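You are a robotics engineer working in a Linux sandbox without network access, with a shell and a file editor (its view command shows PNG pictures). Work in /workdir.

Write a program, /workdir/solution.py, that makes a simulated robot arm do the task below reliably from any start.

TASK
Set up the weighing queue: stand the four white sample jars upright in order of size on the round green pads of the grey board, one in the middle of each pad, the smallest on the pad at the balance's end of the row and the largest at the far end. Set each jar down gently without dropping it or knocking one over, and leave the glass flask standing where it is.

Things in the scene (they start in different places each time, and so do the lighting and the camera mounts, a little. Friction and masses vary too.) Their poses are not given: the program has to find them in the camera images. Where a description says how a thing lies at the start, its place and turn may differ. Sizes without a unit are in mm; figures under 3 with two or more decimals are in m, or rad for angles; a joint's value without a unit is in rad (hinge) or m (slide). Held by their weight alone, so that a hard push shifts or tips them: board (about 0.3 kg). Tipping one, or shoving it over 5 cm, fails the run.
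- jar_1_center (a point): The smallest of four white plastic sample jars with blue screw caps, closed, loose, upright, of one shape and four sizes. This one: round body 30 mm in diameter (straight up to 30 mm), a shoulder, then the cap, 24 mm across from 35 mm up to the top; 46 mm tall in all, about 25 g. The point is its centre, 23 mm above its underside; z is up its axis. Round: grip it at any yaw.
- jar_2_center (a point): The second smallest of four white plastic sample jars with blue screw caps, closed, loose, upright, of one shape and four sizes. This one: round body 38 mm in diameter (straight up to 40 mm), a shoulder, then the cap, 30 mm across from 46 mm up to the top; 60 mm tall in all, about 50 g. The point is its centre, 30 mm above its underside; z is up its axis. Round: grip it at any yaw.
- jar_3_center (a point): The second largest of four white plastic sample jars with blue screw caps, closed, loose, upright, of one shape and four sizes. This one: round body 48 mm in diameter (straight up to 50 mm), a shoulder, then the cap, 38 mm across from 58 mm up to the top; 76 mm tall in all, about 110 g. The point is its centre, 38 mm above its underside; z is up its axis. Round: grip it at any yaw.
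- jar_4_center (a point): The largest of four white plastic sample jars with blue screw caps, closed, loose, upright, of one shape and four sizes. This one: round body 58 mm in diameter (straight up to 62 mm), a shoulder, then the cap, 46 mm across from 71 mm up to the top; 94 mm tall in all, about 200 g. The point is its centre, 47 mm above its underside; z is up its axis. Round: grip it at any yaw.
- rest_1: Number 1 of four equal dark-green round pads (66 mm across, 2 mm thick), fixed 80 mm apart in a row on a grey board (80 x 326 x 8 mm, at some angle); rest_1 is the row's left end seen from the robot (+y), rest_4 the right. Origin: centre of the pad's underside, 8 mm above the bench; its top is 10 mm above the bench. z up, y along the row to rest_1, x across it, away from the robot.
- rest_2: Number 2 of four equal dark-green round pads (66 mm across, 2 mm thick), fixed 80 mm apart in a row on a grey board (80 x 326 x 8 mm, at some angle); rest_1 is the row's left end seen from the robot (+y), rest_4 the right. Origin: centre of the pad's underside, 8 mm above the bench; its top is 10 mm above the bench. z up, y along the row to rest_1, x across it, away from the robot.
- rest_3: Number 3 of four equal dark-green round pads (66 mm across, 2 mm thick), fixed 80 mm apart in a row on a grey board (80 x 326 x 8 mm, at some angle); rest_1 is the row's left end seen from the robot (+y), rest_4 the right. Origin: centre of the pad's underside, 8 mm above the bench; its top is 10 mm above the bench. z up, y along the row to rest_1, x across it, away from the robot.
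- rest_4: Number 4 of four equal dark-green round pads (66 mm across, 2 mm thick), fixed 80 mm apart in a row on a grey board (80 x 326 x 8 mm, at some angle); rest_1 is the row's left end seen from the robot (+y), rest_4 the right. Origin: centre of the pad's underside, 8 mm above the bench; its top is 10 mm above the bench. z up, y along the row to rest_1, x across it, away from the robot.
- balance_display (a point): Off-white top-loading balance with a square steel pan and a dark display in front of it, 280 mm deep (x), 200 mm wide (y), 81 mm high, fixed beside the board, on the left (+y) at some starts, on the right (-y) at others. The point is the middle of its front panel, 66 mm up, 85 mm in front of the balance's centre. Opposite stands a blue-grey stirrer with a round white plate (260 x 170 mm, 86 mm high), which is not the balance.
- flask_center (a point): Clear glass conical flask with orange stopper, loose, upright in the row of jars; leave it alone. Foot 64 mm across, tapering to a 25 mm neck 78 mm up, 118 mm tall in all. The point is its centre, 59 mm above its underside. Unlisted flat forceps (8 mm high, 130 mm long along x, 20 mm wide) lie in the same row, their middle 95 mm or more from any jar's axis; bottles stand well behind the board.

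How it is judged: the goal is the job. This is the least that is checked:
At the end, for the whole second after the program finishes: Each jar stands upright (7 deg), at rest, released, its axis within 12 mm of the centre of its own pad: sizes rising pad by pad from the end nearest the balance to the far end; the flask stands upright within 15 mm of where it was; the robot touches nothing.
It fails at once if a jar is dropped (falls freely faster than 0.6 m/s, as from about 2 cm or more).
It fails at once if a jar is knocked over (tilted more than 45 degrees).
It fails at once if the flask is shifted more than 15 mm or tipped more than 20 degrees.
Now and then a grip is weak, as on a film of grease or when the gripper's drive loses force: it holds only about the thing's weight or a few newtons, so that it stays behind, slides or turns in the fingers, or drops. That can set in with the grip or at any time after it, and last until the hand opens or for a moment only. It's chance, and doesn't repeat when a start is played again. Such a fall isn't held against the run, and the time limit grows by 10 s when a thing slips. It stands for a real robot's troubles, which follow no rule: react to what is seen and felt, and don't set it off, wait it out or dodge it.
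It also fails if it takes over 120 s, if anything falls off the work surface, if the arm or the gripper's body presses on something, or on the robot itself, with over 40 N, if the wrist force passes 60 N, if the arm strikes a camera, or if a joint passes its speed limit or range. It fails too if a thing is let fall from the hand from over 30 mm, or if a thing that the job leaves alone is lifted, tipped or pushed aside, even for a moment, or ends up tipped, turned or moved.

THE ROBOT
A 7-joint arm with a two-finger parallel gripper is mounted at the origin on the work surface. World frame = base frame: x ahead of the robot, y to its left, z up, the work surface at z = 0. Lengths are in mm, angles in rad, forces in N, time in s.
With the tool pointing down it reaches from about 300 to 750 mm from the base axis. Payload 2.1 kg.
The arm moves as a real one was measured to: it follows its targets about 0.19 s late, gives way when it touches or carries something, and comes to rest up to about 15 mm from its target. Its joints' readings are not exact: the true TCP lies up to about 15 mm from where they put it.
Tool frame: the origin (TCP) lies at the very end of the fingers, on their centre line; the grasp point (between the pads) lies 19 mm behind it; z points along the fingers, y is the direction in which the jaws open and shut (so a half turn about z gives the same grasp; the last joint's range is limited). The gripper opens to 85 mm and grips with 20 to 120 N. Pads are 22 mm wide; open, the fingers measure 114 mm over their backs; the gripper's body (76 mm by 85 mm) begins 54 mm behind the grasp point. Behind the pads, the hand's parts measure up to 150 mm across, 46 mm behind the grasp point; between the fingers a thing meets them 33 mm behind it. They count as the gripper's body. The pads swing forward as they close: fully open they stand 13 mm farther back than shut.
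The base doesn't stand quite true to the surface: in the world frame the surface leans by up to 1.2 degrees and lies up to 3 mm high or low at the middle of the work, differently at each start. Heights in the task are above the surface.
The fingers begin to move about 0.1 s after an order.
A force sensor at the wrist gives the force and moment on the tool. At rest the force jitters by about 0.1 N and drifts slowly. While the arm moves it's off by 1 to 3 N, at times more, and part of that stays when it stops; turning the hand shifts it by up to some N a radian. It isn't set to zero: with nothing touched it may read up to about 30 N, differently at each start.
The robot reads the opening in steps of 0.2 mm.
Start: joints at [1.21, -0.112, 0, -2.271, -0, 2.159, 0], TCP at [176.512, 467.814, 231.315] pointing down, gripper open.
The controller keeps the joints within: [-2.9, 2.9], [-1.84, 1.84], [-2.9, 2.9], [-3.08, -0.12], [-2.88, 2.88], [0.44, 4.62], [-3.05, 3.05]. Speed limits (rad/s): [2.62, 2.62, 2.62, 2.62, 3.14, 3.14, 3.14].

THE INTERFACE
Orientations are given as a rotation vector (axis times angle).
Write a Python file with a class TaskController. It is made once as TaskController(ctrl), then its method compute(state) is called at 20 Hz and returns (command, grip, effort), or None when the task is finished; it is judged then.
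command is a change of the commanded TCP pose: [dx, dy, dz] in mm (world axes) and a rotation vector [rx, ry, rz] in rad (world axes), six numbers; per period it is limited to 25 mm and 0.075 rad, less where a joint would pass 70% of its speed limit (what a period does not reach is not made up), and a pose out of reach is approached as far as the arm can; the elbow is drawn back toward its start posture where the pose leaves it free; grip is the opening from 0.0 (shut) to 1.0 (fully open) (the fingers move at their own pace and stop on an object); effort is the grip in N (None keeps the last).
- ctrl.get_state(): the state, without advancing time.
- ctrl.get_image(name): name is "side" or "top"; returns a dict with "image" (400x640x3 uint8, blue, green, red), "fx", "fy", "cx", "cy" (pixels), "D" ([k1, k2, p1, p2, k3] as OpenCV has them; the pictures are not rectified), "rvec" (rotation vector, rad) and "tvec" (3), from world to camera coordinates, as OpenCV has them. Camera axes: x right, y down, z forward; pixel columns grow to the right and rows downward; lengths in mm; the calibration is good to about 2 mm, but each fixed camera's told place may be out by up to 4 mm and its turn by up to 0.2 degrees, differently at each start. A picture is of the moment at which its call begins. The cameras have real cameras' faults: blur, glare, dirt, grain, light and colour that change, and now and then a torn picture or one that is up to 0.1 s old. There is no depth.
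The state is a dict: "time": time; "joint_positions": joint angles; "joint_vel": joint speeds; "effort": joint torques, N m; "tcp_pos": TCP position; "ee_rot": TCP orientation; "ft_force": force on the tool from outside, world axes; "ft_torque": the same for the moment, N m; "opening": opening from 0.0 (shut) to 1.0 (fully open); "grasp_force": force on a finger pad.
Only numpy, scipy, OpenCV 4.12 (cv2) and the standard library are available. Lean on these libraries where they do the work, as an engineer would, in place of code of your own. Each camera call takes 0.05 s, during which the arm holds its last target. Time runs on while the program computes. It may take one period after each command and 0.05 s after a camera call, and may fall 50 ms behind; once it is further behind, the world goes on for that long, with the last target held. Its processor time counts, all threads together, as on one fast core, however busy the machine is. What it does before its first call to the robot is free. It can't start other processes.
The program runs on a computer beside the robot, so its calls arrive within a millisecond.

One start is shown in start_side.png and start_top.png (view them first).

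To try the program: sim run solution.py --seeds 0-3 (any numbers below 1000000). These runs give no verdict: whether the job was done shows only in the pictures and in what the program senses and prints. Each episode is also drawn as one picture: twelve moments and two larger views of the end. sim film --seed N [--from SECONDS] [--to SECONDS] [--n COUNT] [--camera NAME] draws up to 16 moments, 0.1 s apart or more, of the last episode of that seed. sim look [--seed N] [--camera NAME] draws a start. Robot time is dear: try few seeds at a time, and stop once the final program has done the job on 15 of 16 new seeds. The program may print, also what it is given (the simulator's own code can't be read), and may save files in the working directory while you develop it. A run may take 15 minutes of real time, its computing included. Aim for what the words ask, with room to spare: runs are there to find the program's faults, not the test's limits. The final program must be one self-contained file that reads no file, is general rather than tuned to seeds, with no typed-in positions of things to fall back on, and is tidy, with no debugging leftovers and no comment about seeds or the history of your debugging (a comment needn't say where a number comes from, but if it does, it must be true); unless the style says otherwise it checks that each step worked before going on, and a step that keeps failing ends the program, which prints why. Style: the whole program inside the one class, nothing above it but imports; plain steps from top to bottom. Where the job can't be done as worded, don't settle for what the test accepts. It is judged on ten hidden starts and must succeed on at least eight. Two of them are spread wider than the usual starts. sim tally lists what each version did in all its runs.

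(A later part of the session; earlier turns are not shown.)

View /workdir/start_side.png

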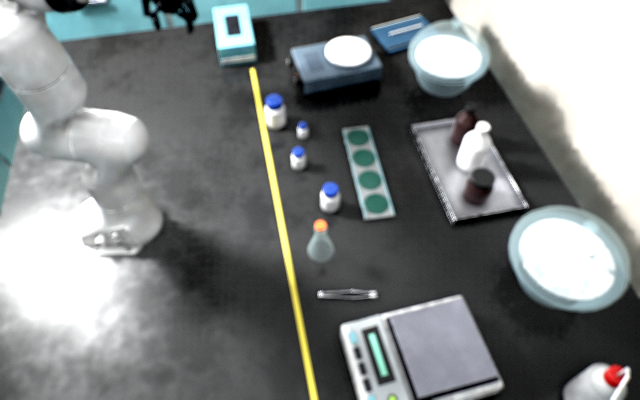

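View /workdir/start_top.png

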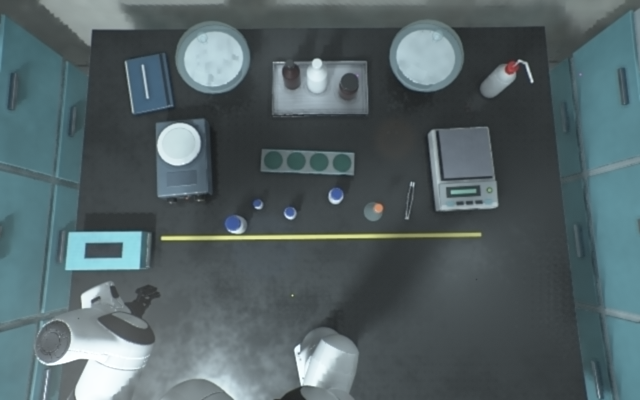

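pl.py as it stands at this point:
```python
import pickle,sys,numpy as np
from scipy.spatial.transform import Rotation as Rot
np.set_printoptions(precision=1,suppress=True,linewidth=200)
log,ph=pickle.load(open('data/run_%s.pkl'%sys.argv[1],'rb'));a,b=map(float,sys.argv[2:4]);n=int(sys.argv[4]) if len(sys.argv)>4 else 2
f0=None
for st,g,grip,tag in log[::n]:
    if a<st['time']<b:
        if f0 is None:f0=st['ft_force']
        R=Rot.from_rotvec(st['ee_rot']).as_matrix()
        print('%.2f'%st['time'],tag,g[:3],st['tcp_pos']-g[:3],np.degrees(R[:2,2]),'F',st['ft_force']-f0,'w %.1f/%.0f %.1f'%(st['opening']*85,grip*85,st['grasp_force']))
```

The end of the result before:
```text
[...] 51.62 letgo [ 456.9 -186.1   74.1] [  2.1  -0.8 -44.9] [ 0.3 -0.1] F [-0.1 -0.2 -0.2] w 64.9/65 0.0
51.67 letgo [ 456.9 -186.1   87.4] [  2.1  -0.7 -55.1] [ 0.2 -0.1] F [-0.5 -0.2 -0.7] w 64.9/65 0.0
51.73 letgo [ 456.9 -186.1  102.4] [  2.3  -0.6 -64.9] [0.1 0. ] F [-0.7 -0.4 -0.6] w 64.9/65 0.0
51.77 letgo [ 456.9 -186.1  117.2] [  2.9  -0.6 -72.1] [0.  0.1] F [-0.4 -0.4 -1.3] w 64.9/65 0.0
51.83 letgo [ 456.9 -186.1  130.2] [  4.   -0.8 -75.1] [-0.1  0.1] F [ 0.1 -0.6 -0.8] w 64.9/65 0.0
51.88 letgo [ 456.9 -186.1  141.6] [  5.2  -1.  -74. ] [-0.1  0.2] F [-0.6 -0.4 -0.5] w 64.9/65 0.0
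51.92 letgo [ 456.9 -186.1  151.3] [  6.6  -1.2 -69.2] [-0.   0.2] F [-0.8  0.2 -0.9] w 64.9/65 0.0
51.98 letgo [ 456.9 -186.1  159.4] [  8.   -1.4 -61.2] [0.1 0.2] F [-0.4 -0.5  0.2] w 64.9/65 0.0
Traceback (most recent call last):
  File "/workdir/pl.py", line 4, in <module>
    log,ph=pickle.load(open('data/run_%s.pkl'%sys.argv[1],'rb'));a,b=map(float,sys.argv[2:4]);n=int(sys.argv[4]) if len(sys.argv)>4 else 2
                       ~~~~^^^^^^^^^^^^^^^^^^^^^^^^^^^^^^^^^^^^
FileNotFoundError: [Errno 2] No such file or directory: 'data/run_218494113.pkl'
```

```bash
cd /workdir; python3 pl.py 218494177 93 117.5 2 | awk 'NR%1==0' | cut -c1-130
```

```text
93.06 pick1 [629.4 -73.9 175. ] [-41.1  36.7   5. ] [ 0.4 -0.4] F [0. 0. 0.] w 0.0/0 0.0
93.16 pick1 [629.4 -73.9 173.5] [-27.3  22.3   2.1] [ 0.1 -0.6] F [-0.7  0.4 -0.2] w 0.0/0 0.0
93.26 pick1 [629.4 -73.9 166. ] [-18.1  15.2   7.2] [-0.1 -0.7] F [-1.6  0.7 -0.4] w 0.0/0 0.0
93.36 pick1 [629.4 -73.9 152.5] [-12.   13.9  18.9] [ 0.  -0.6] F [-1.6  1.5  0.3] w 0.0/0 0.0
93.46 pick1 [629.4 -73.9 133.5] [-10.2  14.9  33.2] [-0.2 -0.4] F [-2.6  2.   0.8] w 0.0/0 0.0
93.56 pick1 [629.4 -73.9 117.5] [-10.8  14.9  40.1] [-0.8 -0.2] F [-1.9  2.3  0.9] w 0.0/0 0.0
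93.66 pick1 [629.4 -73.9 106.4] [-9.3 12.9 37. ] [-1.  -0.1] F [-1.5  1.2  0.5] w 0.0/0 0.0
93.76 pick1 [629.4 -73.9  98.6] [-7.  10.4 27. ] [-1.  -0.1] F [-1.8  0.9  0.2] w 0.0/0 0.0
93.86 pick1 [629.4 -73.9  93.3] [-5.6  8.6 15.6] [-1.1 -0.2] F [-1.8  1.4 -1.1] w 0.0/0 0.0
93.96 pick1 [629.4 -73.9  89.5] [-4.6  7.6  7. ] [-1.1 -0.2] F [-1.9  1.7 -1. ] w 0.0/0 0.0
94.06 pick1 [629.4 -73.9  87. ] [-3.5  6.9  3. ] [-1.  -0.2] F [-2.2  2.  -0.4] w 0.0/0 0.0
94.16 pick1 [629.4 -73.9  85.2] [-2.2  6.   2.7] [-0.7 -0.1] F [-1.9  1.9  0. ] w 0.0/0 0.0
94.26 pick1 [629.4 -73.9  83.8] [-0.9  4.7  4.2] [-0.4 -0. ] F [-2.   1.4  0. ] w 0.0/0 0.0
94.36 pick1 [629.4 -73.9  82.4] [-0.1  3.2  5.7] [-0.2  0.1] F [-1.8  1.5  0.5] w 0.0/0 0.0
94.46 pick1 [629.4 -73.9  81. ] [0.3 2.2 6.6] [-0.1  0.2] F [-1.9  1.8  0.5] w 0.0/0 0.0
94.56 pick1 [629.4 -73.9  79.6] [0.3 1.8 6.3] [-0.   0.3] F [-1.9  1.7  0.4] w 0.0/0 0.0
94.66 pick1 [629.4 -73.9  78.2] [0.1 1.9 5.2] [0.  0.4] F [-1.8  2.   0.5] w 0.0/0 0.0
94.76 pick1 [629.4 -73.9  76.8] [-0.   2.3  3.8] [0.  0.5] F [-1.9  1.8  0.2] w 0.0/0 0.0
94.86 pick1 [629.4 -73.9  75.4] [0.  2.5 2.8] [0.  0.5] F [-2.1  1.5  0.1] w 0.0/0 0.0
94.96 pick1 [629.4 -73.9  74. ] [0.2 2.6 2.4] [0.  0.6] F [-1.9  1.7 -0. ] w 0.0/0 0.0
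95.06 pick1 [629.9 -71.4  75.4] [0. 0. 0.] [0.1 0.6] F [-2.8  2.2  3.9] w -0.0/0 2.1
95.16 pick1 [629.8 -72.   76.6] [ 0.4  0.5 -1.2] [0.1 0.6] F [-2.6  1.8  3.6] w -0.0/0 1.6
95.26 pick1 [629.6 -72.8  78.3] [ 0.7  1.7 -2.8] [0.1 0.5] F [-2.4  1.7  2.3] w -0.0/0 1.2
95.36 pick1 [629.5 -73.7  80. ] [ 0.8  2.1 -4.3] [0.1 0.3] F [-1.4  1.8 -0. ] w 0.0/0 0.0
95.46 pick1 [629.4 -73.9  80.4] [ 0.8  0.7 -4.3] [0.1 0.2] F [-2.2  1.6  0. ] w 0.0/0 0.0
95.56 pick1 [629.4 -73.9  80.4] [ 1.  -1.2 -3.2] [0.2 0. ] F [-2.1  1.3 -0.1] w 0.0/65 0.0
95.66 pick1 [629.4 -73.9  80.4] [ 1.4 -2.3 -1.7] [ 0.3 -0. ] F [-2.1  1.5  0.2] w 5.9/65 0.0
95.76 pick1 [629.4 -73.9  80.4] [ 1.8 -2.5 -0.7] [ 0.4 -0. ] F [-1.6  1.6  0.1] w 20.7/65 0.0
95.86 pick1 [629.4 -73.9  80.4] [ 2.  -2.3 -0.4] [ 0.5 -0. ] F [-1.8  1.6  0.3] w 35.5/65 0.0
95.96 pick1 [629.4 -73.9  80.4] [ 2.  -2.1 -0.4] [0.5 0. ] F [-1.9  1.6  0.2] w 50.4/65 0.0
96.06 pick1 [629.4 -73.9  78.9] [ 1.9 -2.   1. ] [0.4 0. ] F [-1.8  1.5  0.3] w 64.2/65 0.0
96.16 pick1 [629.4 -73.9  71.4] [ 1.9 -2.   8.4] [0.4 0. ] F [-1.8  1.5  0.4] w 64.9/65 0.0
96.26 pick1 [629.4 -73.9  62.8] [ 1.6 -1.4 16.6] [0.4 0.1] F [-1.9  1.1  0.7] w 64.9/65 0.0
96.36 pick1 [629.4 -73.9  56.8] [ 0.1  0.1 19.3] [0.1 0.2] F [-2.1  1.8  1.1] w 64.9/65 0.0
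96.46 pick1 [629.4 -73.9  52.7] [-1.2  1.5 16.6] [-0.1  0.3] F [-1.9  1.6  0.2] w 64.9/65 0.0
96.56 pick1 [629.4 -73.9  49.8] [-1.8  1.9 10.9] [-0.2  0.2] F [-1.8  1.8  0.4] w 64.9/65 0.0
96.66 pick1 [629.4 -73.9  47.8] [-2.   1.5  5.1] [-0.3  0.1] F [-1.9  1.7 -0. ] w 64.9/65 0.0
96.76 pick1 [629.4 -73.9  46.3] [-2.   0.8  1.3] [-0.3  0.1] F [-1.9  1.5  0. ] w 64.9/65 0.0
96.86 pick1 [629.4 -73.9  44.9] [-1.8  0.1  0.3] [-0.2  0. ] F [-1.7  1.6 -0.1] w 64.9/65 0.0
96.96 pick1 [629.4 -73.9  43.5] [-1.4 -0.1  1.5] [-0.1  0. ] F [-1.7  1.3  0.5] w 64.9/65 0.0
97.06 pick1 [629.4 -73.9  42.1] [-0.9 -0.1  3.1] [0. 0.] F [-1.7  1.4  0.2] w 64.9/65 0.0
97.16 pick1 [629.4 -73.9  40.7] [-0.6  0.1  4.5] [0.1 0. ] F [-1.7  1.6  0.2] w 64.9/65 0.0
97.26 pick1 [629.4 -73.9  39.3] [-0.4  0.3  5.5] [0.1 0. ] F [-2.   1.6  0.3] w 64.9/65 0.0
97.36 pick1 [629.4 -73.9  37.9] [-0.4  0.4  5.6] [0.1 0. ] F [-2.   1.4  0.2] w 64.9/65 0.0
97.46 pick1 [628.9 -73.6  41.5] [0. 0. 0.] [ 0.1 -0. ] F [-1.9  1.6  0.5] w 64.9/65 0.0
97.56 pick1 [629.1 -73.7  41.4] [-0.4 -0.1 -2.2] [ 0. -0.] F [-1.7  1.8 -0.1] w 64.9/65 0.0
97.66 pick1 [629.3 -73.8  41.3] [-0.7 -0.  -2.8] [ 0. -0.] F [-2.2  1.7  0.5] w 64.9/65 0.0
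97.76 pick1 [629.4 -73.9  41.2] [ 0.3  0.  -1.8] [ 0.1 -0. ] F [-1.8  1.4  0.1] w 64.9/65 0.0
97.86 pick1 [629.4 -73.9  41.2] [ 2.3 -0.  -0.3] [ 0.4 -0.1] F [-1.5  1.5 -0.1] w 64.9/65 0.0
97.96 pick1 [629.4 -73.9  41.2] [ 3.7 -0.1  0.8] [ 0.5 -0.1] F [-1.5  1.8  0.5] w 64.9/65 0.0
98.06 pick1 [629.4 -73.9  41.2] [ 3.9 -0.2  1. ] [ 0.5 -0.1] F [-1.8  1.8  0.1] w 64.9/65 0.0
98.16 pick1 [629.4 -73.9  41.2] [ 3.9 -0.4  1. ] [ 0.5 -0.1] F [-1.8  1.5  0.2] w 64.9/65 0.0
98.26 pick1 [629.4 -73.9  41.2] [ 3.9 -0.4  0.9] [ 0.5 -0.1] F [-1.8  1.7  0.2] w 64.9/65 0.0
98.36 pick1 [629.4 -73.9  41.2] [ 3.9 -0.5  0.9] [ 0.5 -0.1] F [-1.6  1.6  0. ] w 64.9/65 0.0
98.46 pick1 [629.4 -73.9  41.2] [ 3.9 -0.4  0.9] [ 0.5 -0.1] F [-1.6  1.6  0.1] w 64.9/65 0.0
98.56 pick1 [629.4 -73.9  41.2] [ 3.9 -0.4  0.9] [ 0.5 -0.1] F [-1.8  1.6 -0. ] w 64.9/65 0.0
98.66 pick1 [629.4 -73.9  41.2] [ 3.8 -0.3  0.9] [ 0.5 -0.1] F [-1.8  1.6 -0.1] w 64.9/65 0.0
98.76 pick1 [629.4 -73.9  41.2] [ 3.4 -0.3  0.7] [ 0.4 -0. ] F [-1.9  1.5  0.1] w 64.9/65 0.0
98.86 pick1 [629.4 -73.9  41.2] [ 2.7 -0.2  0.4] [ 0.3 -0. ] F [-1.8  1.6  0.1] w 64.9/65 0.0
98.96 pick1 [629.4 -73.9  41.2] [ 2.  -0.2 -0. ] [ 0.2 -0. ] F [-1.8  1.4 -0.1] w 64.9/65 0.0
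99.06 pick1 [629.4 -73.9  41.2] [ 1.5 -0.2 -0.4] [ 0.1 -0. ] F [-1.7  1.5  0.2] w 64.9/0 0.0
99.16 pick1 [629.4 -73.9  41.2] [ 1.2 -0.2 -0.6] [ 0.1 -0. ] F [-1.7  1.8 -0.1] w 59.2/0 0.0
99.26 pick1 [629.4 -73.9  41.2] [ 1.  -0.1 -0.7] [ 0.1 -0. ] F [-1.7  1.6  0. ] w 44.4/0 0.0
99.36 pick1 [629.4 -73.9  41.2] [ 1.3 -0.2  0.2] [ 0.1 -0. ] F [-1.7  1.7  0.6] w 35.8/0 39.9
99.46 pick1 [629.4 -73.9  41.2] [ 0.7 -0.1 -0.2] [ 0.1 -0. ] F [-1.7  1.6 -0.3] w 35.8/0 39.9
99.56 place1 [629.4 -73.9  43. ] [ 0.6 -0.1 -2. ] [ 0.1 -0. ] F [-1.6  1.7  2.5] w 35.8/0 40.2
99.66 place1 [629.4 -73.9  47.1] [ 0.7 -0.1 -6.1] [ 0.1 -0. ] F [-1.5  1.7  0.8] w 36.5/0 19.1
99.76 place1 [629.4 -73.9  52.9] [  0.5  -0.2 -11.4] [ 0. -0.] F [-1.7  1.7 -0.6] w 36.5/0 18.1
99.86 place1 [629.4 -73.9  57.1] [ -0.5  -0.3 -14. ] [-0.2 -0. ] F [-1.8  1.6 -0.7] w 36.5/0 18.1
99.96 place1 [629.4 -73.9  58.9] [ -1.1  -0.4 -12.1] [-0.3 -0.1] F [-1.8  1.6 -0.9] w 36.5/0 18.1
100.06 place1 [629.4 -73.9  58.9] [-1.1 -0.6 -6.8] [-0.3 -0.1] F [-2.   1.9 -0.7] w 36.5/0 18.1
100.16 place1 [627.6 -74.6  58.9] [ 1.4  0.1 -1.6] [-0.2 -0.1] F [-1.7  1.6 -0.1] w 36.5/0 18.1
100.26 place1 [625.4 -75.5  58.8] [4.2 0.8 1.5] [-0.1 -0.1] F [-1.7  1.7  0.2] w 36.5/0 18.1
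100.36 place1 [623.2 -76.3  58.7] [6.  0.4 1.9] [-0.  -0.1] F [-1.8  1.9 -0.1] w 36.5/0 18.1
100.46 place1 [621.9 -76.9  58.6] [ 5.  -0.6  0.5] [-0.3 -0.1] F [-1.9  1.3 -0.4] w 36.5/0 18.1
100.56 place1 [621.9 -76.9  57.1] [ 1.8 -1.7  0.4] [-0.6 -0. ] F [-2.   1.4 -0.7] w 36.5/0 18.1
100.66 place1 [621.9 -76.9  54.5] [-1.  -1.7  2.1] [-0.8  0. ] F [-1.7  1.4 -0.3] w 36.5/0 18.1
100.76 place1 [621.9 -76.9  52.7] [-3.4 -0.7  2. ] [-1.   0.1] F [-2.   1.7 -0.5] w 36.5/0 18.1
100.86 place1 [621.9 -76.9  51.3] [-4.9  0.9  1. ] [-0.9  0.2] F [-1.9  1.5 -1. ] w 36.5/0 18.1
100.96 place1 [621.9 -76.9  49.9] [-5.1  2.   1. ] [-0.7  0.2] F [-1.9  1.6 -0.5] w 36.5/0 18.1
101.06 place1 [621.9 -76.9  48.5] [-4.4  2.2  2.1] [-0.5  0.1] F [-2.2  1.3 -0.4] w 36.5/0 18.1
101.16 place1 [621.9 -76.9  47.1] [-3.4  1.8  3.7] [-0.3  0.1] F [-1.6  1.6 -0.4] w 36.5/0 18.1
101.26 place1 [621.9 -76.9  45.7] [-2.8  1.3  5.3] [-0.2  0.1] F [-2.   1.8 -0.3] w 36.5/0 18.1
101.36 place1 [621.9 -76.9  44.3] [-2.5  0.9  6.5] [-0.1  0. ] F [-1.9  1.7 -0.3] w 36.5/0 18.1
101.46 place1 [621.9 -76.9  42.9] [-2.3  0.8  6.7] [-0.  0.] F [-1.7  1.6 -0.3] w 36.5/0 18.1
101.56 place1 [621.9 -76.9  41.5] [-2.3  0.9  5.9] [-0.  0.] F [-1.7  1.7 -0.7] w 36.5/0 18.1
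101.66 place1 [621.9 -76.9  40.1] [-2.3  1.1  4.5] [-0.  0.] F [-1.8  1.6 -0.3] w 36.5/0 18.1
101.76 place1 [621.9 -76.9  38.7] [-2.4  1.2  3.2] [-0.  0.] F [-1.9  1.5 -0.4] w 36.5/0 18.1
101.86 place1 [619.5 -75.8  40.4] [0. 0. 0.] [-0. -0.] F [-2.4  1.5  1.8] w 36.5/0 18.1
101.96 place1 [619.5 -75.8  40.4] [ 0.3 -0.1  0. ] [ 0. -0.] F [-2.   1.6  0.9] w 36.5/65 18.0
102.06 place1 [619.5 -75.8  40.4] [0.4 0.1 0. ] [ 0.1 -0. ] F [-1.6  1.6  0.1] w 42.5/65 0.0
102.16 place1 [619.5 -75.8  40.4] [0.5 0.4 0.1] [0.1 0. ] F [-1.9  1.6  0.1] w 57.3/65 0.0
102.26 place1 [619.5 -75.8  42.1] [ 0.6  0.5 -1.6] [0.1 0. ] F [-1.6  1.5  0.1] w 64.9/65 0.0
102.36 place1 [619.5 -75.8  50.4] [ 0.6  0.6 -9.9] [0.1 0. ] F [-1.8  1.6  0.2] w 64.9/65 0.0
102.46 place1 [619.5 -75.8  65.4] [  0.9   0.5 -24.5] [ 0.2 -0. ] F [-1.8  1.8 -0.2] w 64.9/65 0.0
102.56 place1 [619.5 -75.8  87.1] [  2.6   0.1 -42.6] [ 0.5 -0.1] F [-1.7  1.5 -0.5] w 64.9/65 0.0
102.66 place1 [619.5 -75.8 115.4] [  4.5  -0.4 -61. ] [ 0.7 -0.2] F [-2.   1.4 -0.8] w 64.9/65 0.0
102.76 place1 [619.5 -75.8 140.3] [  5.9  -0.7 -67.3] [ 0.6 -0.3] F [-1.5  1.8 -2.1] w 64.9/65 0.0
102.86 place1 [619.5 -75.8 158.5] [  7.8  -1.  -58. ] [ 0.7 -0.3] F [-1.9  1.8 -1.1] w 64.9/65 0.0
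102.96 place1 [619.5 -75.8 170.1] [ 10.6  -1.1 -37.2] [ 1.1 -0.3] F [-1.2  1.8  0.3] w 64.9/65 0.0
103.06 place1 [619.5 -75.8 175. ] [ 10.8  -0.9 -14. ] [ 1.5 -0.3] F [-1.9  1.4  2.3] w 64.9/65 0.0
103.16 place1 [618.1 -74.  175.2] [ 9.8 -2.3  3.1] [ 1.5 -0.3] F [-1.6  1.4  2.1] w 64.9/65 0.0
103.26 place1 [610.9 -65.1 176.1] [ 14.4 -10.9   8. ] [ 1.3 -0.3] F [-2.1  1.5  1.6] w 64.9/65 0.0
103.36 place1 [597.9 -49.2 177.8] [ 24.2 -25.6   3.2] [ 0.8 -0.2] F [-1.9  1.   0.8] w 64.9/65 0.0
103.46 place1 [579.1 -26.2 180.1] [ 36.7 -43.2  -6. ] [-0.  0.] F [-1.4  0.3  0.1] w 64.9/65 0.0
103.56 place1 [554.6   3.9 183.3] [ 52.2 -60.5 -14.7] [-0.9  0.3] F [-1.1 -0.6 -1.1] w 64.9/65 0.0
103.66 place1 [524.3  41.1 187.1] [ 70.1 -75.5 -18.9] [-1.3  0.4] F [-0.6  0.2 -0.6] w 64.9/65 0.0
103.76 place1 [489.6  83.6 191.5] [ 86.4 -86.2 -18.6] [-1.4  0.5] F [-1.1  1.7 -1. ] w 64.9/65 0.0
103.86 place1 [455.  126.1 195.9] [ 95.1 -89.4 -15.6] [-1.5  0.5] F [-1.1  2.1 -0.5] w 64.9/65 0.0
103.96 place1 [420.4 168.6 200.3] [ 97.8 -89.9 -12.3] [-1.6  0.1] F [-1.9  2.5  0.9] w 64.9/65 0.0
104.06 place1 [385.7 211.1 204.8] [ 97.3 -91.3 -10.5] [-1.5 -0.3] F [-1.5  2.2  0.2] w 64.9/65 0.0
104.16 place1 [351.1 253.6 209.2] [ 95.6 -94.  -10.5] [-1.4 -0.4] F [-1.9  0.8  0.4] w 64.9/65 0.0
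104.26 place1 [316.5 296.1 213.6] [ 94.9 -98.2 -11.5] [-1.1 -0.5] F [-0.6  0.4 -0.7] w 64.9/65 0.0
104.36 place1 [281.8 338.6 218. ] [  95.5 -103.4  -13.1] [-0.8 -0.4] F [-1.5  0.6 -0.8] w 64.9/65 0.0
104.46 place1 [249.8 377.8 222.1] [  94.2 -106.   -14. ] [-0.5 -0.3] F [-1.9  1.5 -0. ] w 64.9/65 0.0
104.56 place1 [223.6 410.  225.4] [  87.6 -102.   -13.6] [-0.2 -0.3] F [-2.2  1.5  0. ] w 64.9/65 0.0
104.66 place1 [203.2 435.  228. ] [ 76.8 -92.1 -11.9] [ 0.5 -0.2] F [-2.3  1.8 -1.4] w 64.9/65 0.0
104.76 place1 [188.5 453.  229.9] [ 62.3 -78.8  -8. ] [ 1.1 -0.1] F [-2.7  2.9  0.6] w 64.9/65 0.0
104.86 place1 [179.6 463.9 231. ] [ 45.7 -63.4  -4.8] [1.1 0.1] F [-2.9  2.9  0.6] w 64.9/65 0.0
104.96 place1 [176.5 467.8 231.4] [ 29.7 -46.6  -2.7] [0.7 0.5] F [-2.3  2.9  1.2] w 64.9/65 0.0
105.06 place1 [176.5 467.8 231.4] [ 19.5 -33.2  -1.9] [0.4 0.5] F [-2.1  2.4  0. ] w 64.9/65 0.0
105.16 place1 [176.5 467.8 231.4] [ 16.1 -25.2  -2.4] [0.3 0.3] F [-1.   1.7 -0. ] w 64.9/65 0.0
105.76 pick1 [180.8 462.5 230.8] [ 8.8 -6.3 -4.1] [-0.6 -0.1] F [-1.1  1.2 -0.1] w 64.9/0 0.0
105.86 pick1 [190.9 450.1 229.6] [-1.   6.  -2.7] [-0.6 -0.1] F [-1.4  1.3 -0.4] w 59.2/0 0.0
105.96 pick1 [206.8 430.6 227.5] [-14.7  24.7  -0. ] [-0.7  0. ] F [-2.1  1.7  0. ] w 44.4/0 0.0
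106.06 pick1 [228.5 404.  224.8] [-29.8  46.5   2.8] [-0.8  0.1] F [-2.7  3.1  0.1] w 29.4/0 0.0
106.16 pick1 [255.9 370.4 221.3] [-43.6  66.    4.6] [-0.9 -0.2] F [-2.9  2.2  0.1] w 14.6/0 0.0
106.26 pick1 [289.1 329.7 217.1] [-55.9  82.3   5.9] [-1.1 -0.5] F [-1.3  2.3 -0.1] w 0.7/0 0.0
106.36 pick1 [323.7 287.2 212.7] [-63.6  92.1   7.4] [-1.4 -0.7] F [-1.7  2.9 -0.4] w 0.0/0 0.0
106.46 pick1 [358.4 244.7 208.3] [-65.9  95.9   9.1] [-1.3 -0.6] F [-1.6  1.7 -0.1] w 0.0/0 0.0
106.56 pick1 [393.  202.2 203.9] [-66.9  96.2  10.6] [-0.8 -0.6] F [-1.6 -0.   0.4] w 0.0/0 0.0
106.66 pick1 [427.6 159.7 199.5] [-70.5  96.8  11.8] [-0.5 -0.5] F [-1.6  1.2 -0.3] w 0.0/0 0.0
106.76 pick1 [462.3 117.2 195.1] [-77.3  98.3  13.3] [-0.3 -0.3] F [-1.1  1.8 -0. ] w 0.0/0 0.0
106.86 pick1 [496.9  74.7 190.7] [-85.6 101.8  14.2] [-0.   0.1] F [-1.6  1.  -0.5] w 0.0/0 0.0
106.96 pick1 [531.   32.9 186.3] [-92.8 106.8  16. ] [0.2 0.5] F [-1.7  0.7  0.6] w 0.0/0 0.0
107.06 pick1 [560.2  -2.9 182.6] [-93.5 105.9  17.6] [0.5 0.6] F [-2.2  0.5  0.5] w 0.0/0 0.0
107.16 pick1 [583.6 -31.6 179.6] [-87.1  96.3  18.4] [0.8 0.1] F [-2.1  1.1  0.1] w 0.0/0 0.0
107.26 pick1 [601.2 -53.3 177.4] [-74.7  81.8  17.5] [1.1 0. ] F [-1.4 -0.2 -0.7] w 0.0/0 0.0
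107.36 pick1 [613.1 -67.8 175.9] [-59.8  64.1  14. ] [ 1.2 -0. ] F [-0.9  1.1 -0.5] w 0.0/0 0.0
107.46 pick1 [619.2 -75.3 175.1] [-46.   45.7   8.4] [ 0.7 -0.2] F [-1.5  0.4 -0.8] w 0.0/0 0.0
107.56 pick1 [620.1 -76.4 175. ] [-31.7  28.8   3. ] [ 0.3 -0.4] F [-0.1  0.7 -0.4] w 0.0/0 0.0
107.66 pick1 [620.1 -76.4 170.5] [-20.9  18.4   4. ] [ 0.  -0.6] F [-1.1  0.5 -0.6] w 0.0/0 0.0
107.76 pick1 [620.1 -76.4 160. ] [-13.6  14.8  12.8] [ 0.  -0.6] F [-1.2  1.   0.4] w 0.0/0 0.0
107.86 pick1 [620.1 -76.4 143.5] [-10.   15.1  26.3] [-0.  -0.5] F [-1.5  1.3  1. ] w 0.0/0 0.0
107.96 pick1 [620.1 -76.4 124.8] [-10.1  15.7  38.4] [-0.5 -0.2] F [-1.6  1.3  1.3] w 0.0/0 0.0
108.06 pick1 [620.1 -76.4 111.4] [-9.8 14.3 40. ] [-0.9 -0.1] F [-1.7  1.7  1. ] w 0.0/0 0.0
108.16 pick1 [620.1 -76.4 102.1] [-7.5 11.7 32.9] [-0.9 -0.1] F [-1.7  1.5  0.5] w 0.0/0 0.0
108.26 pick1 [620.1 -76.4  95.7] [-5.6  9.4 21.5] [-1.  -0.1] F [-1.6  2.2 -0.9] w 0.0/0 0.0
108.36 pick1 [620.1 -76.4  91.2] [-4.5  8.2 11.1] [-1.1 -0.2] F [-2.3  1.5 -0.4] w 0.0/0 0.0
108.46 pick1 [620.1 -76.4  88.1] [-3.5  7.5  4.7] [-1.  -0.2] F [-2.   1.7 -1. ] w 0.0/0 0.0
108.56 pick1 [620.1 -76.4  86. ] [-2.3  6.7  2.6] [-0.8 -0.2] F [-2.   1.8 -0.7] w 0.0/0 0.0
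108.66 pick1 [620.1 -76.4  84.5] [-1.   5.5  3.4] [-0.6 -0. ] F [-1.7  1.7  0.1] w 0.0/0 0.0
108.76 pick1 [620.1 -76.4  83.1] [0.  3.9 4.9] [-0.3  0.1] F [-2.   1.4  0. ] w 0.0/0 0.0
108.86 pick1 [620.1 -76.4  81.7] [0.5 2.6 6. ] [-0.1  0.2] F [-1.6  1.6  0.5] w 0.0/0 0.0
108.96 pick1 [620.1 -76.4  80.3] [0.3 1.9 6.3] [-0.   0.3] F [-1.8  1.6  0. ] w 0.0/0 0.0
109.06 pick1 [620.1 -76.4  78.9] [-0.1  2.   5.6] [0.  0.4] F [-1.6  1.5  0.2] w 0.0/0 0.0
109.16 pick1 [620.1 -76.4  77.5] [-0.3  2.4  4.5] [0.  0.5] F [-1.8  1.6  0.2] w 0.0/0 0.0
109.26 pick1 [620.1 -76.4  76.1] [-0.3  2.8  3.4] [0.  0.6] F [-1.7  1.8 -0.1] w 0.0/0 0.0
109.36 pick1 [620.1 -76.4  74.7] [-0.1  2.9  2.8] [0.  0.6] F [-1.6  1.5  0.2] w 0.0/0 0.0
109.46 pick1 [620.1 -76.4  73.3] [0.  2.7 2.6] [0.1 0.6] F [-1.8  1.7  0.2] w 0.0/0 0.0
109.56 pick1 [620.5 -74.1  75.1] [0. 0. 0.] [0.1 0.6] F [-2.1  2.2  2.5] w -0.0/0 1.0
109.66 pick1 [620.4 -74.7  76.4] [ 0.5  0.4 -1.2] [0.2 0.5] F [-2.4  2.2  3.4] w -0.0/0 1.8
109.76 pick1 [620.2 -75.5  78.1] [ 0.7  1.5 -2.9] [0.2 0.4] F [-2.4  1.8  2.2] w -0.0/0 1.1
109.86 pick1 [620.1 -76.2  79.8] [ 0.8  1.8 -4.3] [0.2 0.2] F [-1.9  1.8  0.3] w 0.0/0 0.0
109.96 pick1 [620.1 -76.4  80.2] [ 0.7  0.  -4.4] [0.2 0. ] F [-1.9  1.5  0.3] w 0.0/0 0.0
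110.06 pick1 [620.1 -76.4  80.2] [ 0.9 -2.  -3.3] [ 0.3 -0.1] F [-1.7  1.7 -0. ] w 0.0/65 0.0
110.16 pick1 [620.1 -76.4  80.2] [ 1.4 -3.  -1.8] [ 0.4 -0.1] F [-1.7  1.4  0.3] w 5.9/65 0.0
110.26 pick1 [620.1 -76.4  80.2] [ 1.8 -3.1 -0.8] [ 0.5 -0.1] F [-1.9  1.6  0.5] w 20.7/65 0.0
110.36 pick1 [620.1 -76.4  80.2] [ 1.9 -2.9 -0.4] [ 0.5 -0.1] F [-1.7  1.7  0.2] w 35.5/65 0.0
110.46 pick1 [620.1 -76.4  80.2] [ 1.9 -2.6 -0.5] [ 0.5 -0.1] F [-1.8  1.5  0.2] w 50.4/65 0.0
110.56 pick1 [620.1 -76.4  78.7] [ 1.9 -2.5  0.9] [ 0.5 -0. ] F [-1.9  1.6  0.2] w 64.2/65 0.0
110.66 pick1 [620.1 -76.4  71.2] [ 1.9 -2.5  8.4] [ 0.5 -0. ] F [-1.9  1.4  0.1] w 64.9/65 0.0
110.76 pick1 [620.1 -76.4  62.6] [ 1.7 -1.8 16.5] [0.5 0. ] F [-1.7  1.4  0.6] w 64.9/65 0.0
110.86 pick1 [620.1 -76.4  56.6] [ 0.4  0.  19.3] [0.2 0.2] F [-1.8  1.7  0.6] w 64.9/65 0.0
110.96 pick1 [620.1 -76.4  52.4] [-1.2  1.6 16.7] [-0.2  0.2] F [-2.3  1.4  0.6] w 64.9/65 0.0
111.06 pick1 [620.1 -76.4  49.5] [-1.8  1.9 11. ] [-0.3  0.2] F [-1.6  1.3  0.1] w 64.9/65 0.0
111.16 pick1 [620.1 -76.4  47.5] [-2.   1.4  5.3] [-0.3  0.1] F [-2.   1.6  0. ] w 64.9/65 0.0
111.26 pick1 [620.1 -76.4  46.1] [-2.   0.6  1.4] [-0.3  0.1] F [-1.8  1.8 -0.2] w 64.9/65 0.0
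111.36 pick1 [620.1 -76.4  44.7] [-1.7 -0.1  0.4] [-0.2  0. ] F [-1.8  1.4 -0.2] w 64.9/65 0.0
111.46 pick1 [620.1 -76.4  43.3] [-1.2 -0.3  1.5] [-0.1  0. ] F [-1.7  1.7  0.3] w 64.9/65 0.0
111.56 pick1 [620.1 -76.4  41.9] [-0.6 -0.2  3.1] [-0.  0.] F [-1.8  1.7  0.2] w 64.9/65 0.0
111.66 pick1 [620.1 -76.4  40.5] [-0.2  0.1  4.5] [0. 0.] F [-1.9  1.9  0.3] w 64.9/65 0.0
111.76 pick1 [620.1 -76.4  39.1] [-0.   0.3  5.5] [0.1 0. ] F [-1.8  1.9  0.6] w 64.9/65 0.0
111.86 pick1 [620.1 -76.4  37.7] [-0.   0.3  5.6] [0.1 0. ] F [-1.6  1.6  0.2] w 64.9/65 0.0
111.96 pick1 [620.  -76.2  41.2] [0. 0. 0.] [ 0.1 -0. ] F [-1.8  1.6 -0.1] w 64.9/65 0.0
112.06 pick1 [620.  -76.3  41.1] [-0.2 -0.1 -2.2] [ 0. -0.] F [-2.   1.5 -0.4] w 64.9/65 0.0
112.16 pick1 [620.  -76.3  41.1] [-0.5 -0.1 -2.9] [ 0. -0.] F [-1.9  1.8  0.2] w 64.9/65 0.0
112.26 pick1 [620.1 -76.4  41. ] [-0.2 -0.  -2.5] [ 0. -0.] F [-2.1  1.8 -0.1] w 64.9/65 0.0
112.36 pick1 [620.1 -76.4  41. ] [ 0.5  0.  -2. ] [ 0.1 -0. ] F [-1.9  1.8  0. ] w 64.9/65 0.0
112.46 pick1 [620.1 -76.4  41. ] [ 1.3 -0.  -1.4] [ 0.2 -0. ] F [-2.1  1.6  0.1] w 64.9/0 0.0
112.56 pick1 [620.1 -76.4  41. ] [ 1.9 -0.1 -1. ] [ 0.3 -0. ] F [-1.9  1.8  0. ] w 59.2/0 0.0
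112.66 pick1 [620.1 -76.4  41. ] [ 2.  -0.2 -0.9] [ 0.3 -0. ] F [-1.9  1.8  0.1] w 44.4/0 0.0
112.76 pick1 [620.1 -76.4  41. ] [ 2.8 -0.3  0.1] [ 0.4 -0.1] F [-1.7  1.6  0.4] w 35.8/0 39.9
112.86 pick1 [620.1 -76.4  41. ] [ 3.1 -0.3  0.4] [ 0.4 -0.1] F [-1.9  1.6 -0.4] w 35.8/0 39.9
112.96 place1 [620.1 -76.4  42.7] [ 3.1 -0.3 -1.4] [ 0.4 -0.1] F [-1.9  1.6 -0.5] w 35.8/0 39.9
113.06 place1 [620.1 -76.4  46.8] [ 3.1 -0.3 -5.5] [ 0.4 -0.1] F [-2.1  1.5 -0.4] w 35.8/0 39.9
113.16 place1 [620.1 -76.4  52.8] [  3.3  -0.4 -11.1] [ 0.5 -0.1] F [-2.   1.6 -0.9] w 35.8/0 39.9
113.26 place1 [620.1 -76.4  57.2] [  3.9  -0.8 -13.6] [ 0.6 -0.2] F [-1.7  1.8 -1. ] w 35.8/0 39.9
113.36 place1 [620.1 -76.4  59.2] [  3.7  -1.1 -11.8] [ 0.5 -0.3] F [-2.   1.6 -1.2] w 35.8/0 39.9
113.46 place1 [620.1 -76.4  59.3] [ 3.1 -0.9 -6.6] [ 0.4 -0.3] F [-1.8  2.  -0.5] w 35.8/0 39.9
113.56 place1 [622.1 -76.4  59.3] [ 0.8 -0.6 -1.3] [ 0.3 -0.2] F [-1.9  2.1 -0.1] w 35.8/0 39.9
113.66 place1 [624.5 -76.4  59.3] [-1.6 -0.3  1.8] [ 0.3 -0.2] F [-1.6  1.6  0. ] w 35.8/0 39.9
113.76 place1 [626.9 -76.4  59.3] [-4.4  0.1  2. ] [ 0.2 -0.1] F [-1.7  1.5 -0.7] w 35.8/0 39.9
113.86 place1 [628.4 -76.4  59.3] [-6.3  0.7  1.9] [ 0.1 -0.1] F [-1.7  1.6 -0.6] w 35.8/0 39.9
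113.96 place1 [628.4 -76.4  57.8] [-5.9  1.4  3.9] [ 0.1 -0. ] F [-1.7  1.6 -0.5] w 35.8/0 39.9
114.06 place1 [628.4 -76.4  55.2] [-4.4  1.8  7.2] [ 0.1 -0. ] F [-1.5  1.7 -0.2] w 35.8/0 39.9
114.16 place1 [628.4 -76.4  53.4] [-2.2  1.7  8.8] [ 0.2 -0. ] F [-2.   2.  -0.3] w 35.8/0 39.9
114.26 place1 [628.4 -76.4  52. ] [-1.2  1.2  8.1] [0.2 0. ] F [-2.1  1.8 -0.5] w 35.8/0 39.9
114.36 place1 [628.4 -76.4  50.6] [-1.4  0.7  5.8] [-0.1  0.1] F [-1.8  1.5 -0.6] w 35.8/0 39.9
114.46 place1 [628.4 -76.4  49.2] [-2.   0.3  3.5] [-0.3  0.1] F [-1.9  1.4 -0.9] w 35.8/0 39.9
114.56 place1 [628.4 -76.4  47.8] [-2.3  0.2  2.2] [-0.5  0.1] F [-1.6  1.8 -0.9] w 35.8/0 39.9
114.66 place1 [628.4 -76.4  46.4] [-2.1  0.2  2.1] [-0.6  0.2] F [-1.8  1.8 -0.6] w 35.8/0 39.9
114.76 place1 [628.4 -76.4  45. ] [-1.4  0.2  2.9] [-0.5  0.1] F [-1.8  1.8 -0.3] w 35.8/0 39.9
114.86 place1 [628.4 -76.4  43.6] [-0.5  0.1  3.8] [-0.3  0.1] F [-1.7  1.7 -0.3] w 35.8/0 39.9
114.96 place1 [628.4 -76.4  42.2] [ 0.1 -0.   4.4] [-0.2  0.1] F [-1.5  1.8 -0.3] w 35.8/0 39.9
115.06 place1 [628.4 -76.4  40.8] [ 0.5 -0.2  4.4] [-0.1  0.1] F [-1.7  1.8 -0.2] w 35.8/0 39.9
115.16 place1 [628.4 -76.4  39.4] [ 0.7 -0.3  4.1] [-0.1  0.1] F [-1.7  1.7 -0.5] w 35.8/0 39.9
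115.26 place1 [628.4 -76.4  38. ] [ 0.8 -0.4  3.6] [-0.  0.] F [-1.7  1.8 -0.3] w 35.8/0 39.9
115.36 place1 [629.2 -76.8  40.7] [0.3 0.1 0. ] [0. 0.] F [-1.4  1.8  0.3] w 35.8/65 40.0
115.46 place1 [629.2 -76.8  40.7] [0.5 0.  0. ] [0.1 0. ] F [-1.6  1.7 -0.1] w 35.8/65 40.0
115.56 place1 [629.2 -76.8  40.7] [ 0.6 -0.1  0.1] [0.1 0. ] F [-1.6  1.7  0.2] w 49.1/65 0.0
115.66 place1 [629.2 -76.8  40.7] [ 0.6 -0.3  0.2] [0.1 0. ] F [-1.7  1.6 -0. ] w 63.4/65 0.0
115.76 place1 [629.2 -76.8  45.7] [ 0.7 -0.4 -4.8] [0.1 0. ] F [-1.7  1.6 -0.2] w 64.9/65 0.0
115.86 place1 [629.2 -76.8  57.4] [  1.2  -0.5 -16. ] [0.1 0. ] F [-1.9  1.8 -0.3] w 64.9/65 0.0
115.96 place1 [629.2 -76.8  75.7] [  3.4  -0.8 -32.4] [ 0.4 -0.1] F [-1.4  1.7 -0. ] w 64.9/65 0.0
116.06 place1 [629.2 -76.8 100.7] [  4.8  -1.2 -52.3] [ 0.5 -0.2] F [-1.8  1.4 -0.6] w 64.9/65 0.0
116.16 place1 [629.2 -76.8 128.9] [  4.6  -1.4 -68.4] [ 0.3 -0.2] F [-1.7  1.9 -1.6] w 64.9/65 0.0
116.26 place1 [629.2 -76.8 150.4] [  5.4  -1.6 -68. ] [ 0.2 -0.3] F [-1.5  1.2 -1.7] w 64.9/65 0.0
116.36 place1 [629.2 -76.8 165.2] [  8.   -1.7 -52.1] [ 0.5 -0.3] F [-0.8  2.5 -0. ] w 64.9/65 0.0
116.46 place1 [629.2 -76.8 173.4] [ 10.2  -1.6 -28.1] [ 1.  -0.3] F [-1.7  1.5  2.3] w 64.9/65 0.0
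116.56 place1 [629.2 -76.8 175. ] [ 9.2 -1.2 -5.7] [ 1.3 -0.2] F [-2.   1.5  2.5] w 64.9/65 0.0
116.66 place1 [624.8 -71.6 175.5] [10.8 -6.1  5.6] [ 1.2 -0.2] F [-2.2  1.5  1.8] w 64.9/65 0.0
116.76 place1 [614.6 -59.3 176.8] [ 18.9 -18.    5.3] [ 0.9 -0.2] F [-0.8  1.1  0.9] w 64.9/65 0.0
116.86 place1 [598.5 -39.9 178.8] [ 30.  -33.9  -2.5] [0.2 0. ] F [-2.2  1.1  0.2] w 64.9/65 0.0
116.96 place1 [576.6 -13.6 181.5] [ 44.2 -51.2 -12.2] [-0.8  0.2] F [-1.4  0.2 -0.6] w 64.9/65 0.0
117.06 place1 [548.9  19.8 185. ] [ 61.6 -67.5 -18.7] [-1.3  0.3] F [-1.1  0.3 -0.7] w 64.9/65 0.0
117.16 place1 [515.3  60.2 189.2] [ 80.1 -81.5 -20.4] [-1.5  0.4] F [-1.3 -0.  -0.7] w 64.9/65 0.0
117.26 place1 [480.3 102.4 193.6] [ 92.8 -88.1 -18.2] [-1.6  0.4] F [ 0.4 -0.5 -1.2] w 64.9/65 0.0
117.36 place1 [445.2 144.5 197.9] [ 98.2 -89.  -14.7] [-1.7  0.3] F [-0.6  1.4  0.8] w 64.9/65 0.0
117.46 place1 [410.2 186.7 202.3] [ 99.  -89.8 -12.1] [-1.7 -0.2] F [-1.2  2.4  0.4] w 64.9/65 0.0
```

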